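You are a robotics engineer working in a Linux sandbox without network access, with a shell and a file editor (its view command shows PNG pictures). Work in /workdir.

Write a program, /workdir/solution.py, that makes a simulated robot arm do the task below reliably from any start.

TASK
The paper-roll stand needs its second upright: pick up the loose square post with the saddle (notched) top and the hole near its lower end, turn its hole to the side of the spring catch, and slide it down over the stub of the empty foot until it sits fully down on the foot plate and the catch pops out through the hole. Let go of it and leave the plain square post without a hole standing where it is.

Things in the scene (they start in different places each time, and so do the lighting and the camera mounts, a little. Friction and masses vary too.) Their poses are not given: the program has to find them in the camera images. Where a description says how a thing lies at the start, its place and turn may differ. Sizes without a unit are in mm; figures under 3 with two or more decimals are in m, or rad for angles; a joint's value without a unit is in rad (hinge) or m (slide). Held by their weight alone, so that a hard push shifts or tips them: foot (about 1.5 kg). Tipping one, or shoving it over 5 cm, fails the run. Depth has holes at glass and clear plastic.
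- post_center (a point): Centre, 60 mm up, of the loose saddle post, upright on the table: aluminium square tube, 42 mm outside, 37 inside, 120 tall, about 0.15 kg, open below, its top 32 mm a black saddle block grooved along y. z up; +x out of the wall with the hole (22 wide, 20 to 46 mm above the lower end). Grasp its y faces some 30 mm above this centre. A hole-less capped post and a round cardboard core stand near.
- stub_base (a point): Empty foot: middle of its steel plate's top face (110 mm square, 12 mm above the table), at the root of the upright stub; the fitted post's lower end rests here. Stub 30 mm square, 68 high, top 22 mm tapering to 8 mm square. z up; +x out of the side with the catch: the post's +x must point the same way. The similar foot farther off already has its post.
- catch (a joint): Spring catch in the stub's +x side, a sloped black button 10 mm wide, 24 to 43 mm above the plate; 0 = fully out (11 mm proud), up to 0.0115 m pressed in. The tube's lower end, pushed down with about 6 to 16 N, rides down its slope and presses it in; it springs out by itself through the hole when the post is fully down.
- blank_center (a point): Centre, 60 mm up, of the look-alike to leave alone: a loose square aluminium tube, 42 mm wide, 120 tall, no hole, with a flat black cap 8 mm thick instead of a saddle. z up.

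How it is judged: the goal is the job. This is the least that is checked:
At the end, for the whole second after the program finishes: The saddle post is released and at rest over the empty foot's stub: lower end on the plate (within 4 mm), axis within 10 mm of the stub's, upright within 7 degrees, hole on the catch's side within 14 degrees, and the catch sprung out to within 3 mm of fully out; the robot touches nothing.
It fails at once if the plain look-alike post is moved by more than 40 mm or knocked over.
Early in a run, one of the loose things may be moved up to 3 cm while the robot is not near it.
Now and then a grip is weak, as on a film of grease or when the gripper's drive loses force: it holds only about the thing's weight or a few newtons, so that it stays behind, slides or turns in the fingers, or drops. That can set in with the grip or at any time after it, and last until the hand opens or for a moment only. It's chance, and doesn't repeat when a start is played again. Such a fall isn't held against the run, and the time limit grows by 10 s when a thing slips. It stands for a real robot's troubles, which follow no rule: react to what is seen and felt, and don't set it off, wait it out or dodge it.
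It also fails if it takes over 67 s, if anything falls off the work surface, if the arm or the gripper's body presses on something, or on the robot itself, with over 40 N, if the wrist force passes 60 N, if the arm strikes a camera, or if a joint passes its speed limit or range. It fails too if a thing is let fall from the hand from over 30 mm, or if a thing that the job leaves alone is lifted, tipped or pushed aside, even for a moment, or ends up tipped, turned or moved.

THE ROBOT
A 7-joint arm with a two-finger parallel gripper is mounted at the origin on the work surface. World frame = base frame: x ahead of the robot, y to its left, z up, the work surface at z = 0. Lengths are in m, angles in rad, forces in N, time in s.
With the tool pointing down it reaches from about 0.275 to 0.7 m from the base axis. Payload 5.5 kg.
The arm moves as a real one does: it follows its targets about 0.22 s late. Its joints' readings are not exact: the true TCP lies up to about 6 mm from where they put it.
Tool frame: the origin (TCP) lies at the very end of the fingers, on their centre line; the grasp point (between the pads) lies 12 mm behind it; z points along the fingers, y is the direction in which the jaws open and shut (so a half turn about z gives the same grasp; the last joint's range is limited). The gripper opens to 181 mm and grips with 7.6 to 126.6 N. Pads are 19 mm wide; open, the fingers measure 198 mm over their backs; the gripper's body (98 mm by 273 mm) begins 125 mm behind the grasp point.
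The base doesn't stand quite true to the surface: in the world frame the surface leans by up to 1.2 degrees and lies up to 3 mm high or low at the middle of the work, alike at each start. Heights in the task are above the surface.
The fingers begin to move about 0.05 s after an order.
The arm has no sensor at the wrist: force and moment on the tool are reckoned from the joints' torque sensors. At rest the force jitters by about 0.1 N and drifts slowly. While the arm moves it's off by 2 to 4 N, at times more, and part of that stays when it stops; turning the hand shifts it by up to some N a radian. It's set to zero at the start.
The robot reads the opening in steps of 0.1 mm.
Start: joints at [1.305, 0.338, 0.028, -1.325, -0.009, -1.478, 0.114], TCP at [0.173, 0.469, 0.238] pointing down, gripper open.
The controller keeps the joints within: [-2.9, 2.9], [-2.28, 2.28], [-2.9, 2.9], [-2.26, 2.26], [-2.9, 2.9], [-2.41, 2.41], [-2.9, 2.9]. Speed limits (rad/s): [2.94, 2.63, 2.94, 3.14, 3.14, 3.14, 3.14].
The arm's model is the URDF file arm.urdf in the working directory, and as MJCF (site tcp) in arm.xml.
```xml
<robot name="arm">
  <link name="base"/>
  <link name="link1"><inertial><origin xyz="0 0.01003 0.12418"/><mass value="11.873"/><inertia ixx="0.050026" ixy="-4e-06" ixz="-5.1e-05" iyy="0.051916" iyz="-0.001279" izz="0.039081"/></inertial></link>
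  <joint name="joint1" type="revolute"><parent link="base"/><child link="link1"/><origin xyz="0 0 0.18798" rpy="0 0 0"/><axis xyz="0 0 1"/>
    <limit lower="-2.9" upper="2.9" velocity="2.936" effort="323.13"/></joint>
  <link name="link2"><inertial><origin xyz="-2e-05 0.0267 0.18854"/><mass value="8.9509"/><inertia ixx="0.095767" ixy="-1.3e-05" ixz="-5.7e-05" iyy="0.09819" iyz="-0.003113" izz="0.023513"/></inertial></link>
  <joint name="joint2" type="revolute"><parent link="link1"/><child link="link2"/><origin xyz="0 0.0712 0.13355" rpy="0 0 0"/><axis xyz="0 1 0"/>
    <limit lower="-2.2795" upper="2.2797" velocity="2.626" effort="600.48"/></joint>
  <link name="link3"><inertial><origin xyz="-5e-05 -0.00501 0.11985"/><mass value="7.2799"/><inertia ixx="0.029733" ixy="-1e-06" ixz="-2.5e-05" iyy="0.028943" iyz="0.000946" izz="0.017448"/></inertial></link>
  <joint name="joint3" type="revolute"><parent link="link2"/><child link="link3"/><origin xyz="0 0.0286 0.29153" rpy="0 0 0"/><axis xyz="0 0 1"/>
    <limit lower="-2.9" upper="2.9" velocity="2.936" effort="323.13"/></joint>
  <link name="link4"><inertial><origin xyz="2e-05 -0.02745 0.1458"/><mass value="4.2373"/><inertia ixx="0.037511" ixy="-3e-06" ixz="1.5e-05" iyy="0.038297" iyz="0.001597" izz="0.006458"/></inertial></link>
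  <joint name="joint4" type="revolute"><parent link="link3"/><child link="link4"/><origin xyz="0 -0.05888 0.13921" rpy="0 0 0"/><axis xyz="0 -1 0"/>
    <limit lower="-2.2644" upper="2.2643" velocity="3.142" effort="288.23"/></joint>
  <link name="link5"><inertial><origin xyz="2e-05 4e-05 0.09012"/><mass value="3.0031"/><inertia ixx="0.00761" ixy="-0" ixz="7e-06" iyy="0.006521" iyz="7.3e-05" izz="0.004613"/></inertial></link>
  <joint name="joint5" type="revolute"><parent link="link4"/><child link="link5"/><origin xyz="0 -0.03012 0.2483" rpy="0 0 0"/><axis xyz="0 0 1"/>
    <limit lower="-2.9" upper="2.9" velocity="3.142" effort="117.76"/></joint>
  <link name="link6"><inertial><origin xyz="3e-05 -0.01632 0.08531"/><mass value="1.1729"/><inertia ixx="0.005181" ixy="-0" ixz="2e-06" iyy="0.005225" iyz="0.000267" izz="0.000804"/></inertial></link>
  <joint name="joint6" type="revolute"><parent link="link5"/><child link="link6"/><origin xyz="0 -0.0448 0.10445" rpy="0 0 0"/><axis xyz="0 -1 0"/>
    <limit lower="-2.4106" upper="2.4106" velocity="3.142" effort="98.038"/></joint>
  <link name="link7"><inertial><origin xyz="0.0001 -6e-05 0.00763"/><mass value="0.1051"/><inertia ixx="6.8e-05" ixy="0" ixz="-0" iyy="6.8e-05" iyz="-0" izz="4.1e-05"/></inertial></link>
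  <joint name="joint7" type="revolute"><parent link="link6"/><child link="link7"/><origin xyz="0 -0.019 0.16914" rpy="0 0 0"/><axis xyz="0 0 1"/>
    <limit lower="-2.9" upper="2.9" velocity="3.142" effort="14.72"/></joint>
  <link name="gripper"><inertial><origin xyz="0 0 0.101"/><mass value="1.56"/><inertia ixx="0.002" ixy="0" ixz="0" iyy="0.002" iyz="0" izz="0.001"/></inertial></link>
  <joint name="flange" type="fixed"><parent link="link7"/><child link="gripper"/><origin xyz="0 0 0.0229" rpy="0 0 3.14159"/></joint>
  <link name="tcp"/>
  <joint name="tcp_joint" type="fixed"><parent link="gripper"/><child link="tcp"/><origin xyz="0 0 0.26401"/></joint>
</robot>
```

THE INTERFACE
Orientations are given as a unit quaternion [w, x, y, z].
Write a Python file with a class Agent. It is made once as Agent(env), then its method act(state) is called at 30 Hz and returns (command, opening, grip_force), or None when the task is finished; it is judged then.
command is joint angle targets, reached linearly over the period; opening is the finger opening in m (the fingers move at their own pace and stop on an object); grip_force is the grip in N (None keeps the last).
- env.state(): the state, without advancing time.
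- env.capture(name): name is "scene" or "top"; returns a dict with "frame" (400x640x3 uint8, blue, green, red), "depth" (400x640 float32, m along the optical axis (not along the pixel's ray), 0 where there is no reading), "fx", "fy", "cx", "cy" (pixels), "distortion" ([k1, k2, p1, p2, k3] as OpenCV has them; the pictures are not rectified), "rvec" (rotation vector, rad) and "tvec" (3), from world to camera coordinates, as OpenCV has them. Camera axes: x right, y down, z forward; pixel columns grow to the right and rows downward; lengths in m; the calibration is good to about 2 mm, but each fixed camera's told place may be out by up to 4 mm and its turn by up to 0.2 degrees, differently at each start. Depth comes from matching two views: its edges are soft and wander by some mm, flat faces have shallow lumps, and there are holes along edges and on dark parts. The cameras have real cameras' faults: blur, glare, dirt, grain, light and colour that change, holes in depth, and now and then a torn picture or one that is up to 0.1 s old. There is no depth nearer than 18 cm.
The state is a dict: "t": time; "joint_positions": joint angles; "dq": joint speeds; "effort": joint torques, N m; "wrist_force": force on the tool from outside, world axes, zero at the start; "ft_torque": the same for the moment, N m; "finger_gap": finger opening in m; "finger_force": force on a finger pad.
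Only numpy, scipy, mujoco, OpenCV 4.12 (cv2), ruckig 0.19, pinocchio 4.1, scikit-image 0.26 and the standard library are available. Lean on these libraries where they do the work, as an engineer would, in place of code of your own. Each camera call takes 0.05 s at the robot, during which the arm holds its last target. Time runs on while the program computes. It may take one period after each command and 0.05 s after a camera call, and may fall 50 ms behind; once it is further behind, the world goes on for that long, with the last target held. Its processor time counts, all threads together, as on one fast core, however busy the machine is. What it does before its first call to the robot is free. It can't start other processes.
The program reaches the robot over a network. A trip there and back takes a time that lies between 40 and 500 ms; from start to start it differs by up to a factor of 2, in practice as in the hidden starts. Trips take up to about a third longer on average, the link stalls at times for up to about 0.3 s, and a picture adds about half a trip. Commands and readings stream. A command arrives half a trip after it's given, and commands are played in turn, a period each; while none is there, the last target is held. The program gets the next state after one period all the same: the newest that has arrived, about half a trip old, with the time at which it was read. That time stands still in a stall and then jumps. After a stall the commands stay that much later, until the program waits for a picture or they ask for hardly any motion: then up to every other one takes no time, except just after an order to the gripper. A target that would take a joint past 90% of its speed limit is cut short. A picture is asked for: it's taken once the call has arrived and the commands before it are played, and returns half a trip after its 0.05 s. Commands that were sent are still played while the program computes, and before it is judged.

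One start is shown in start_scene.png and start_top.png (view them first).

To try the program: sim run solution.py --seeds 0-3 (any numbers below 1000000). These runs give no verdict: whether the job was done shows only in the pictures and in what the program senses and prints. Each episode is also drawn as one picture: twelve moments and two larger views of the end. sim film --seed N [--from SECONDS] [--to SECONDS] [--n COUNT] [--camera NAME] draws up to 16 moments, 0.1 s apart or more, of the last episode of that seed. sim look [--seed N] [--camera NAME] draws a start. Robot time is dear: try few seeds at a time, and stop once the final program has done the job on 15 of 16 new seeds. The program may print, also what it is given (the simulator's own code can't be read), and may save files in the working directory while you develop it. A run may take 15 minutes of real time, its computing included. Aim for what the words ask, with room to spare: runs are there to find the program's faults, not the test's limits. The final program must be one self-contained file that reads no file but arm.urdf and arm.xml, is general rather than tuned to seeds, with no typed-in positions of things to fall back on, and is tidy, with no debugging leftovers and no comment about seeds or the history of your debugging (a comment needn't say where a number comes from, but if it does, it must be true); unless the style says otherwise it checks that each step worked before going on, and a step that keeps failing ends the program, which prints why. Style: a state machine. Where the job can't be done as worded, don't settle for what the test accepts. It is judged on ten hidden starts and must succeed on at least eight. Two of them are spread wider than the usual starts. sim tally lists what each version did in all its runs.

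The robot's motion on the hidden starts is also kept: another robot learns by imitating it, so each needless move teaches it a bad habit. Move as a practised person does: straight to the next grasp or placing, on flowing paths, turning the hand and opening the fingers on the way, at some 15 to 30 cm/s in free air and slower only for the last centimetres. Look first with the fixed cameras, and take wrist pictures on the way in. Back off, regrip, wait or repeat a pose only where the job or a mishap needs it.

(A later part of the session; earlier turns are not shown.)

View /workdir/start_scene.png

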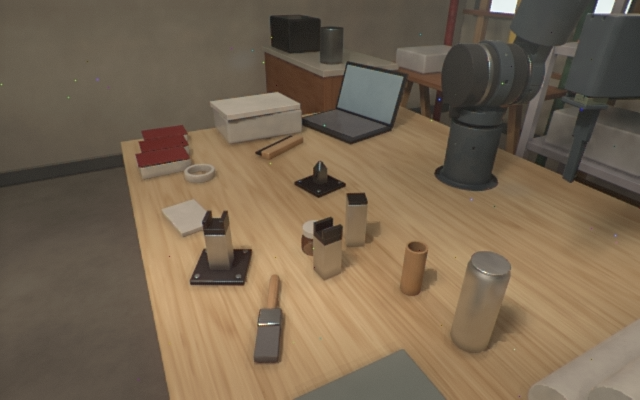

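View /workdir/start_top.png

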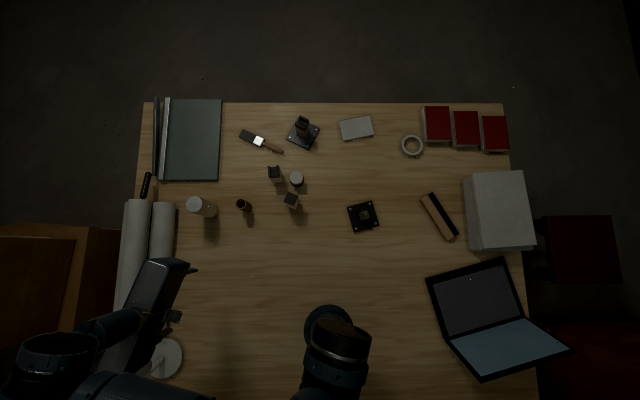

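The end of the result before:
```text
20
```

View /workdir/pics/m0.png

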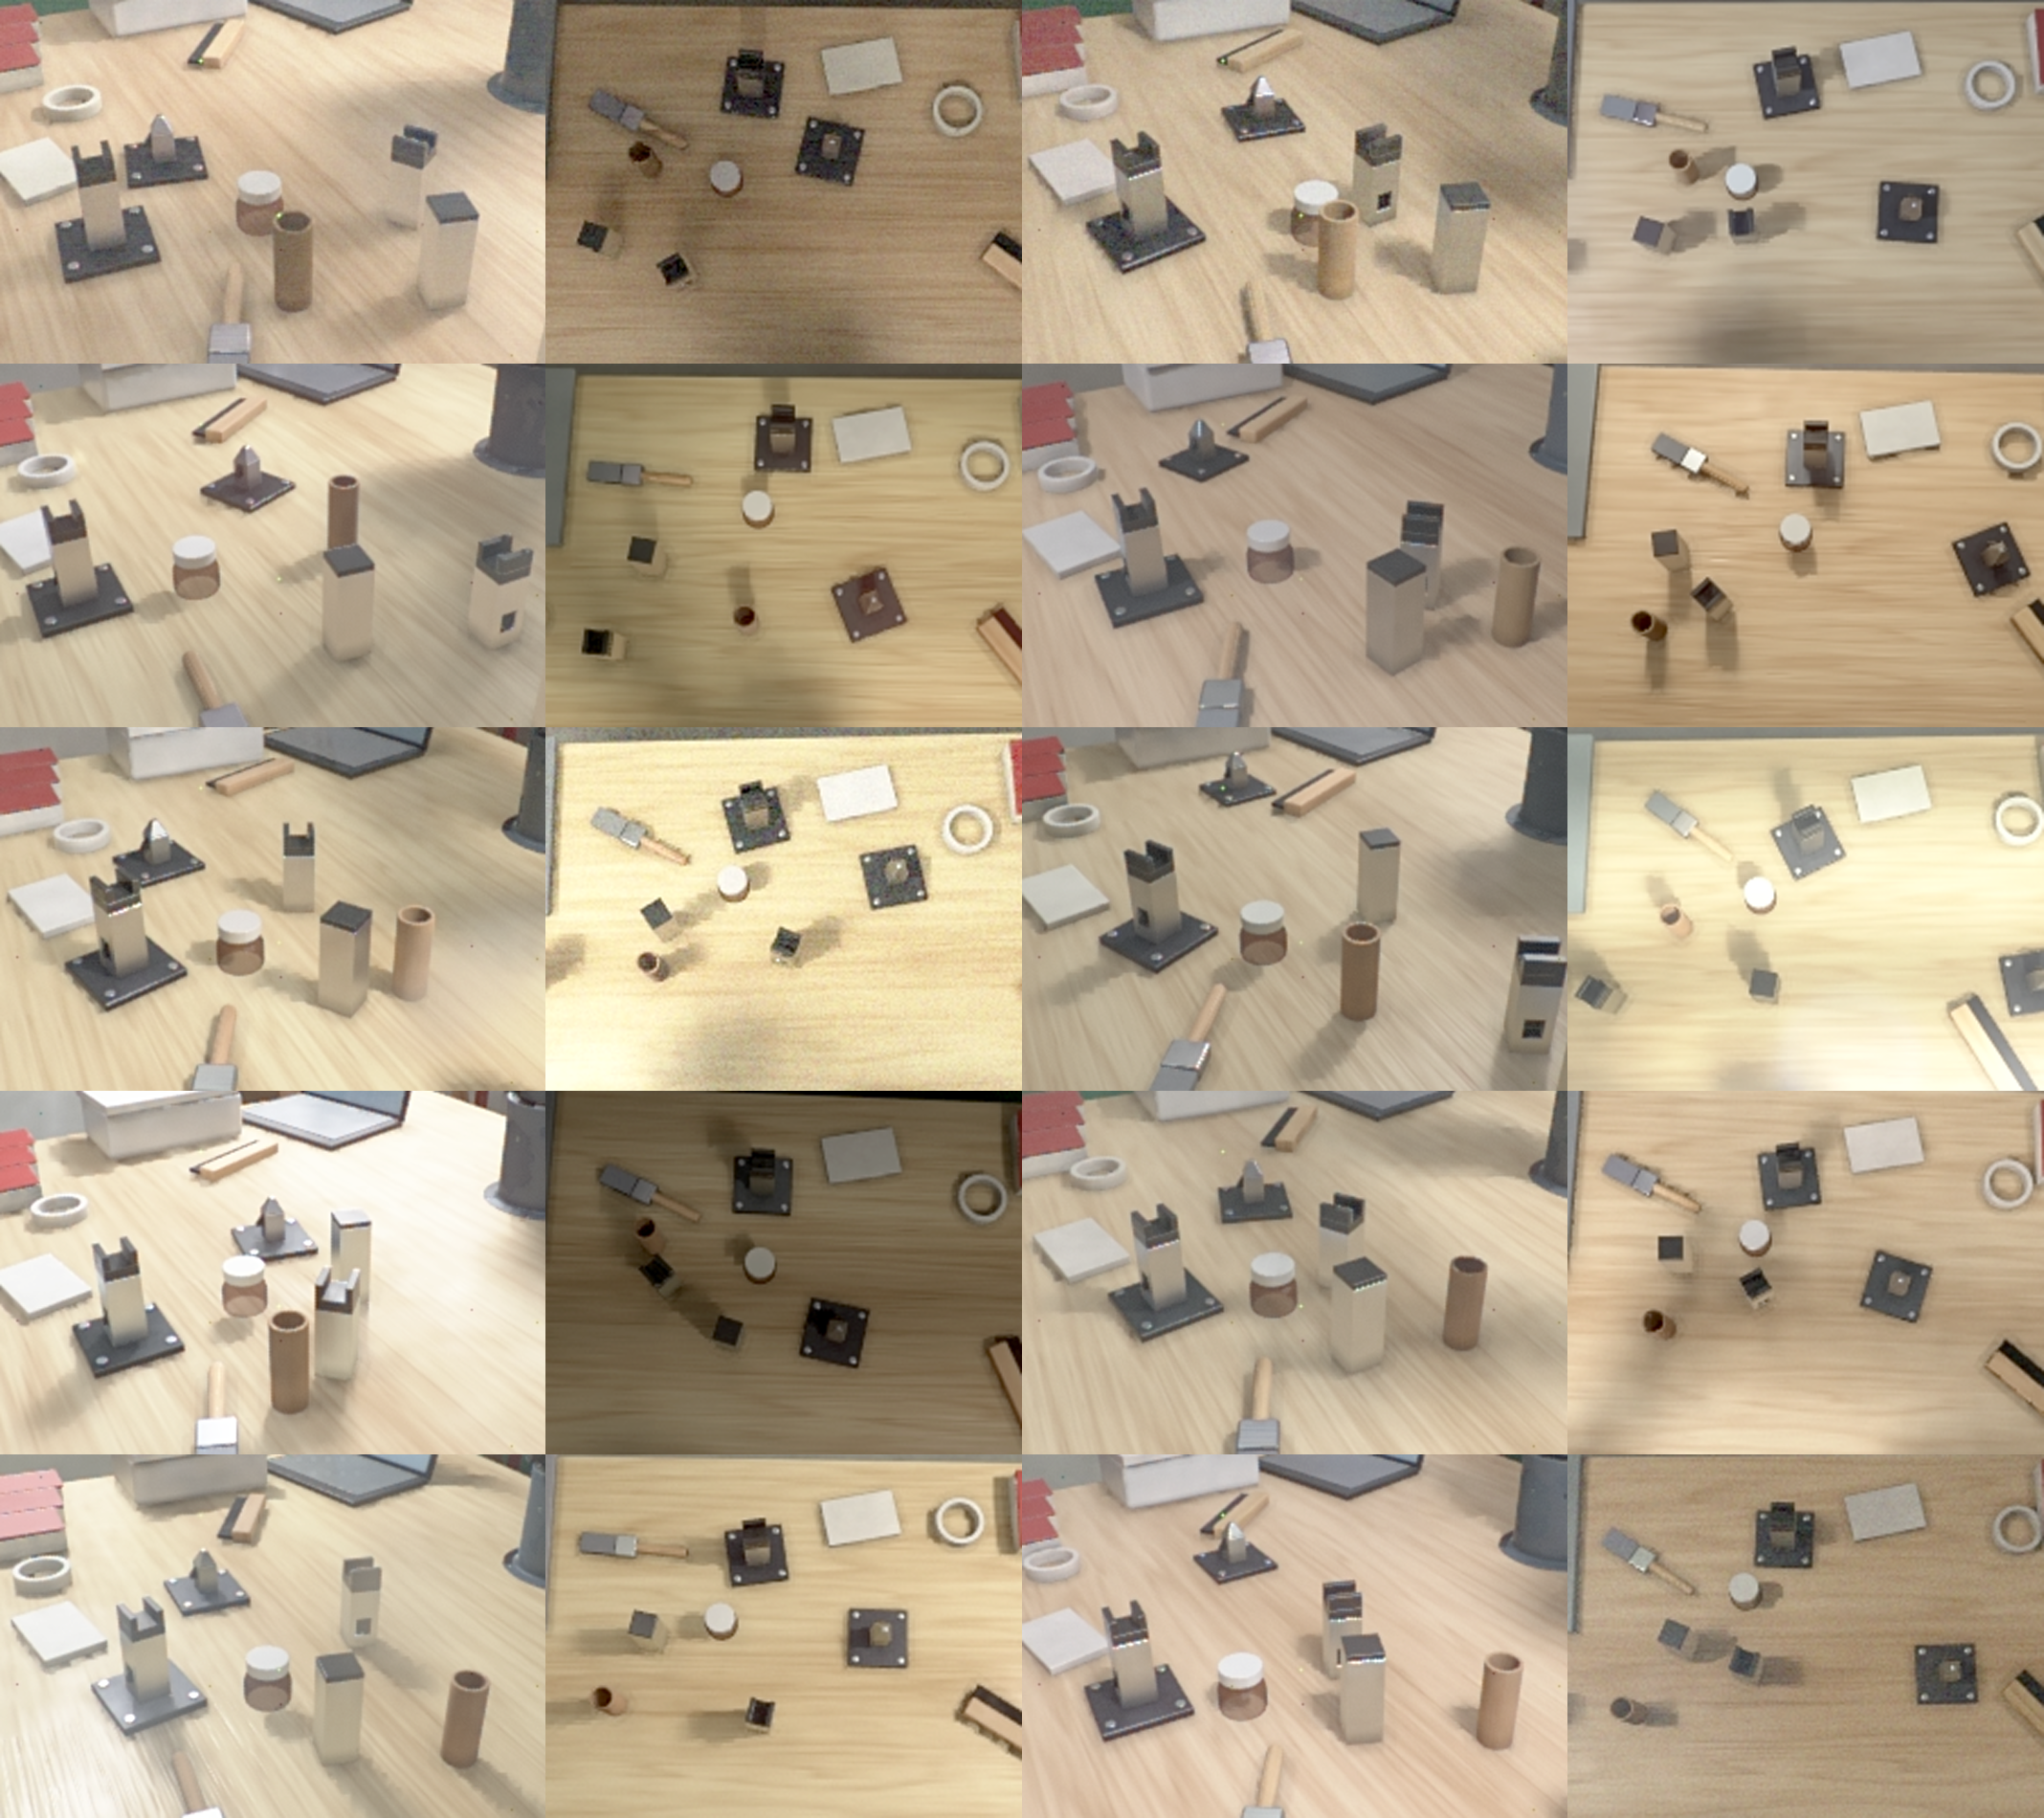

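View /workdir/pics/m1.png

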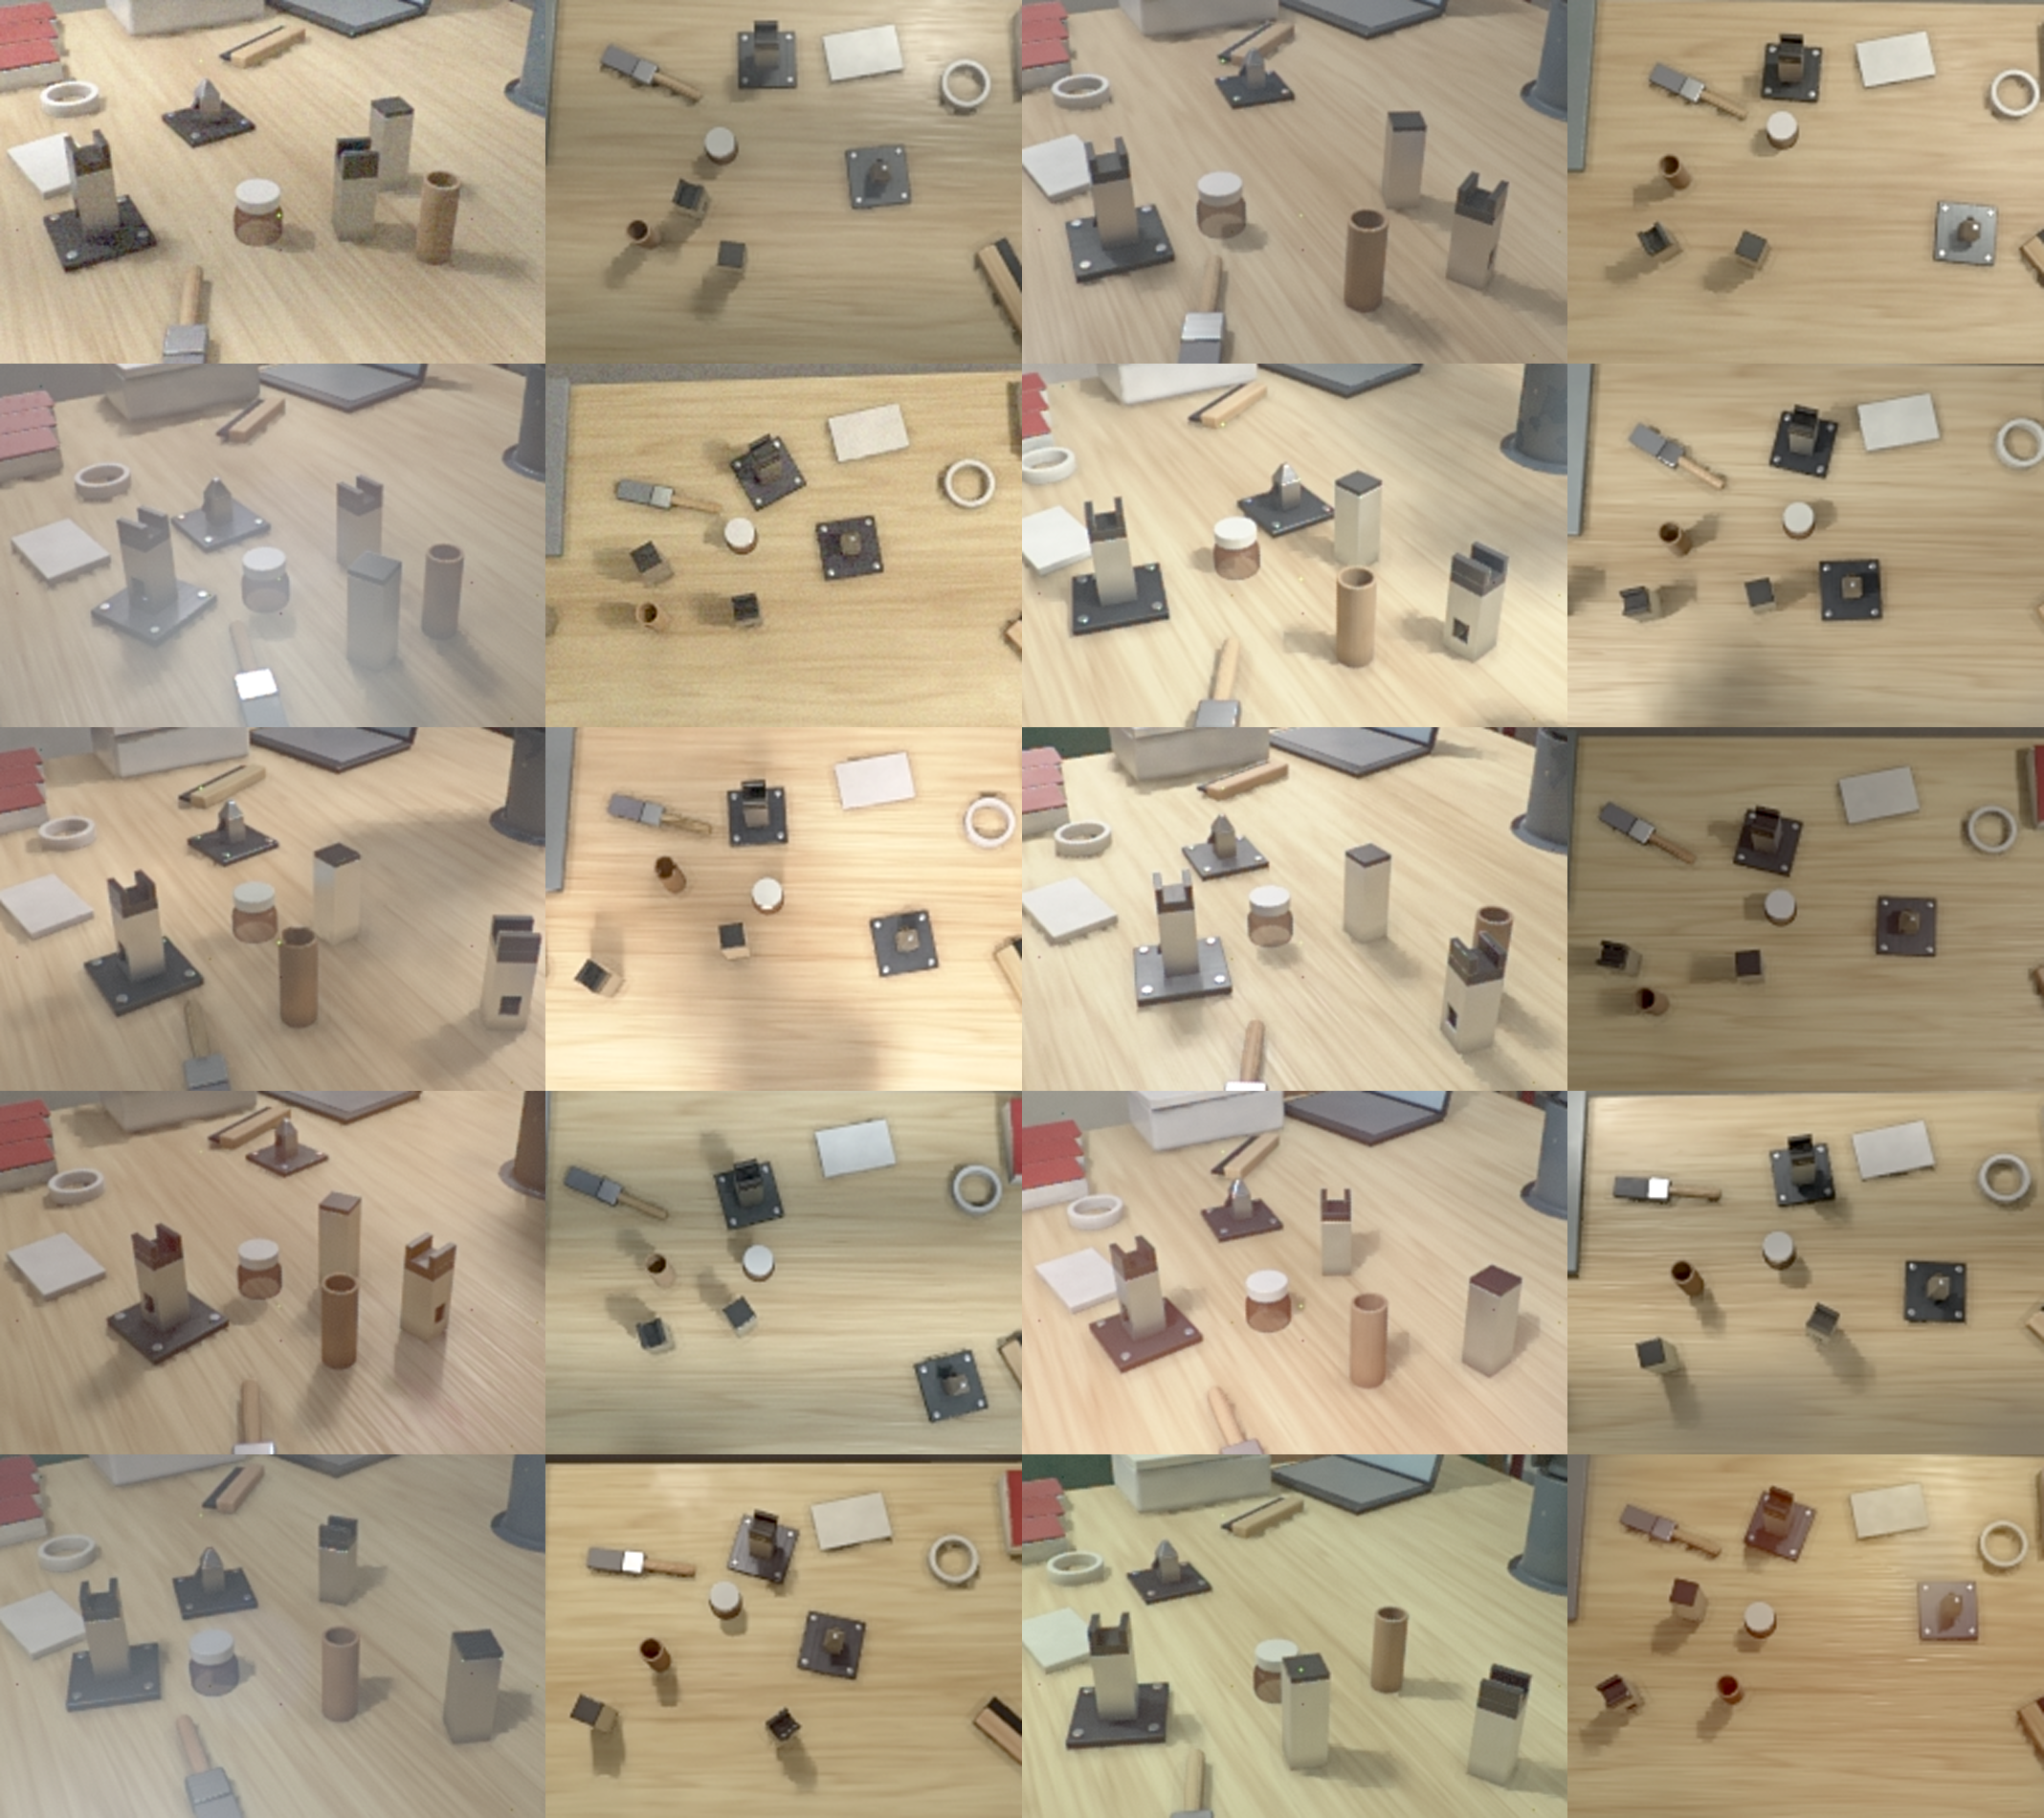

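```bash
cd /workdir; cat > dev/geo.py <<'E'
from common import *
import time
from scipy import ndimage as ni, optimize as so
def cloud(c):
    R=cv2.Rodrigues(c['rvec'])[0]; v,u=np.mgrid[:400,:640]
    K=np.array([[c['fx'],0,c['cx']],[0,c['fy'],c['cy']],[0,0,1]])
    n=cv2.undistortPoints(np.stack([u,v],-1).reshape(-1,1,2).astype(float),K,c['distortion']).reshape(400,640,2)
    P=(np.dstack([n,np.ones((400,640))])*c['depth'][...,None]-c['tvec'])@R
    P=P[c['depth']>0]; r=np.hypot(P[:,0],P[:,1]); P=P[(r>.25)&(r<.75)&(P[:,0]>.2)&(abs(P[:,1])<.4)]
    m=abs(P[:,2])<.02; A=np.c_[P[:,0]-.45,P[:,1],np.ones(len(P))]
    for tol in(.008,.005,.004,.004):
        w=np.linalg.lstsq(A[m],P[m,2],rcond=None)[0]; e=P[:,2]-A@w; m=abs(e)<tol
    n=np.array([-w[0],-w[1],1]);n/=np.linalg.norm(n); x=np.cross([0,1,0],n);x/=np.linalg.norm(x)
    return (P-[0,0,w[2]-.45*w[0]])@np.c_[x,np.cross(n,x),n],w,e[m].std()
def loc(P,p):
    c,s=np.cos(p[2]),np.sin(p[2]); d=P-[p[0],p[1],0]
    return np.c_[c*d[:,0]+s*d[:,1],-s*d[:,0]+c*d[:,1],d[:,2]]
def box(L,c,h):
    q=abs(L-c)-h; return np.linalg.norm(np.maximum(q,0),axis=1)+np.minimum(q.max(1),0)
acc={'s':[[],[]],'f':[[],[]]}
for i in range(len(fs)):
    d=load(i); cs=[cloud(c) for c in d[:2]]
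    print(i,*[(np.round(w*1000,1),round(s*1000,1)) for _,w,s in cs])
    T=cs[1][0]; out=[]
    H=np.histogram2d(*T[(T[:,2]>.055)&(T[:,2]<.2)][:,:2].T,bins=(100,133),range=((.2,.8),(-.4,.398)))[0]
    lab,n=ni.label(H>0,np.ones((3,3)))
    for k in range(1,n+1):
        if (lab==k).sum()<8: continue
        c=np.array(ni.center_of_mass(H,lab,k))*.006+[.203,-.397]
        Q=T[np.linalg.norm(T[:,:2]-c,axis=1)<.03]; top=np.percentile(Q[:,2],95); out.append((*np.round(c*1000).astype(int).tolist(),int(top*1000)))
        if .11<top<.125:
            ps=[]
            for j in (0,1):
                Q=cs[j][0];Q=Q[(np.linalg.norm(Q[:,:2]-c,axis=1)<.04)&(Q[:,2]>.01)&(Q[:,2]<.13)]
                ps.append(Q)
            Q=ps[0]
            r=min((so.least_squares(lambda p:box(loc(Q[Q[:,2]<.095],p),[0,0,.06],[.021,.021,.06]),[*c,y],loss='cauchy',f_scale=.002) for y in(0,.5,1)),key=lambda r:r.cost)
            L=loc(Q,r.x); 
            if ((L[:,2]>.09)&(L[:,2]<.11)&(abs(L[:,:2]).max(1)<.014)).sum()>8:
                U=L[L[:,2]>.11]
                if abs(U[:,0]).mean()<abs(U[:,1]).mean(): r.x[2]+=np.pi/2
                for j in(0,1): acc['s'][j].append(loc(ps[j],r.x))
    print('    ',out)
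im=[]
for j in(0,1):
    L=np.vstack(acc['s'][j]); row=[]
    for a,b,m in((0,2,abs(L[:,1])<.012),(1,2,abs(L[:,0])<.007),(0,1,(L[:,2]>.05)&(L[:,2]<.085))):
        H=np.histogram2d(L[m,b],L[m,a],bins=(140,80),range=((-.01,.13) if b==2 else(-.07,.07),(-.04,.04)))[0][::-1]
        I=cv2.resize(np.clip(H*30,0,255).astype(np.uint8),None,fx=5,fy=5,interpolation=0); I=cv2.cvtColor(I,8); I[::50,::2]=(0,120,0);I[::2,::50]=(0,120,0); row.append(I)
    im.append(np.hstack(row))
cv2.imwrite('pics/g.png',np.vstack(im))
E
python dev/geo.py
```

View /workdir/pics/g.png

```text
0 (array([-12.5, -14.9,   2.7]), np.float64(1.5)) (array([-13.9, -16.2,   7.2]), np.float64(2.0))
     [(459, 107, 122), (464, 307, 94), (611, 124, 64), (630, -251, 77), (657, 226, 116)]
1 (array([-17.9, -11.7,   5.3]), np.float64(1.5)) (array([-14. , -12.6,   5.4]), np.float64(1.9))
     [(440, 155, 117), (465, 329, 94), (490, -192, 75), (581, 273, 121), (659, 92, 66)]
2 (array([-13.3, -12.3,  -2.9]), np.float64(1.4)) (array([-15.3, -10.2,   2.2]), np.float64(2.0))
     [(470, 307, 92), (499, 132, 123), (601, 78, 64), (608, -159, 73), (645, 167, 116)]
3 (array([-13.7, -10. ,  -2.2]), np.float64(1.5)) (array([-10.5, -14.1,   7.2]), np.float64(2.0))
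     [(468, 106, 89), (546, 318, 118), (556, -164, 73), (598, 232, 120), (627, 98, 65), (728, 73, 128)]
4 (array([-12. , -13.7,   4.4]), np.float64(1.5)) (array([-13.2, -17. ,   2.1]), np.float64(2.0))
     [(429, 194, 118), (481, 324, 121), (598, 117, 64), (631, 263, 95), (661, -71, 76)]
5 (array([-15.4, -15.2,   4.7]), np.float64(1.5)) (array([-14.8, -13. ,  -1.9]), np.float64(2.0))
     [(482, 277, 121), (497, 127, 118), (529, -169, 74), (584, 133, 66), (612, 234, 94)]
6 (array([-16.4, -12.9,   5.8]), np.float64(1.5)) (array([-14.9, -14.5,  -1.6]), np.float64(2.0))
     [(409, 344, 119), (456, 97, 90), (492, -122, 74), (562, 274, 121), (664, 84, 66)]
7 (array([-16.7, -13.5,   5.1]), np.float64(1.4)) (array([-12. , -15.1,  -0.2]), np.float64(2.0))
     [(437, 308, 93), (480, 197, 118), (563, 274, 121), (579, -296, 73), (612, 60, 65), (744, 28, 125)]
8 (array([-11.6, -11.8,   0.5]), np.float64(1.5)) (array([-12.7, -14. ,   2.5]), np.float64(2.0))
     [(499, 254, 93), (521, 19, 117), (575, 236, 121), (649, 110, 64), (663, -187, 72)]
9 (array([-16.5, -14.2,   3.8]), np.float64(1.5)) (array([-15.7, -14.9,   3.7]), np.float64(2.0))
     [(429, 382, 119), (443, 105, 123), (456, -377, 71), (567, 271, 94), (616, 121, 64), (722, 32, 129)]
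10 (array([-12.5, -16.4,   2.5]), np.float64(1.5)) (array([-14.6, -13.4,   3.7]), np.float64(2.0))
     [(470, 102, 122), (489, -83, 76), (569, 222, 115), (601, 54, 66), (649, 252, 94), (743, 51, 126)]
11 (array([-11.4, -13.2,   1.4]), np.float64(1.5)) (array([-14.9, -12.1,   2.1]), np.float64(2.0))
     [(469, 269, 94), (533, 99, 119), (553, -156, 74), (587, 241, 122), (630, 106, 64), (739, 46, 128)]
12 (array([ -9.5, -16.4,   1.9]), np.float64(1.5)) (array([-11.7, -12. ,   2.3]), np.float64(1.9))
     [(441, 58, 118), (468, 323, 95), (589, 253, 121), (595, -156, 74), (616, 132, 65), (734, 67, 130)]
13 (array([-13.1, -15.3,   3.3]), np.float64(1.5)) (array([-12.1, -14.6,   6.6]), np.float64(2.0))
     [(453, 340, 93), (517, -229, 73), (526, 128, 118), (571, 246, 120), (669, 135, 65)]
14 (array([-12.5, -11.5,  -0. ]), np.float64(1.5)) (array([-14.6, -14.4,   1.5]), np.float64(2.0))
     [(429, 102, 122), (471, 265, 92), (528, 178, 118), (587, -154, 73), (634, 135, 65)]
15 (array([-13.4, -10.7,  -0.8]), np.float64(1.4)) (array([-16.7, -12.4,   3.2]), np.float64(2.0))
     [(445, 130, 122), (458, 292, 116), (492, -252, 76), (591, 279, 92), (673, 87, 65)]
16 (array([-13.7, -12.4,  -1.2]), np.float64(1.5)) (array([-13.7, -16.1,   1.6]), np.float64(2.0))
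     [(477, 96, 118), (474, 266, 92), (565, 262, 121), (599, -87, 73), (623, 110, 64), (737, 55, 130)]
17 (array([-12.7, -13.9,   2.2]), np.float64(1.5)) (array([-15.9, -12.2,   3.4]), np.float64(1.9))
     [(464, 324, 118), (479, 120, 122), (504, -37, 76), (583, 276, 94), (623, 59, 64)]
18 (array([-12.6, -13.4,  -1.1]), np.float64(1.5)) (array([-13.8, -11.6,   3. ]), np.float64(2.0))
     [(431, 354, 117), (502, 123, 121), (515, -181, 74), (592, 68, 66), (623, 245, 94), (734, 91, 128)]
19 (array([-16. , -14.3,   2.3]), np.float64(1.4)) (array([-13.9, -12.7,  -1.9]), np.float64(2.0))
     [(433, 287, 93), (489, 111, 123), (503, 340, 117), (576, -168, 74), (603, 64, 65), (725, 86, 129)]
20 (array([-12. , -16.2,   4.5]), np.float64(1.5)) (array([-14.8, -16.9,   9.8]), np.float64(2.0))
     [(375, -295, 76), (456, 225, 118), (490, 83, 122), (578, 225, 93), (594, 51, 64), (722, 69, 129)]
21 (array([-15.1, -12.6,   0.6]), np.float64(1.5)) (array([-12.4, -13.1,   6.7]), np.float64(1.9))
     [(436, 284, 121), (486, 7, 118), (554, -197, 75), (577, 242, 94), (627, 83, 63)]
22 (array([-12.2, -11.1,   4.5]), np.float64(1.5)) (array([-11.6, -10.6,   7.8]), np.float64(1.9))
     [(436, 17, 117), (466, 330, 121), (571, 235, 93), (592, -79, 74), (670, 111, 65)]
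23 (array([-14.5, -13.4,   2.9]), np.float64(1.5)) (array([-14. , -14.7,  -1.3]), np.float64(2.0))
     [(457, 344, 118), (472, 159, 88), (602, 106, 67), (626, 231, 122), (636, -245, 74)]
```

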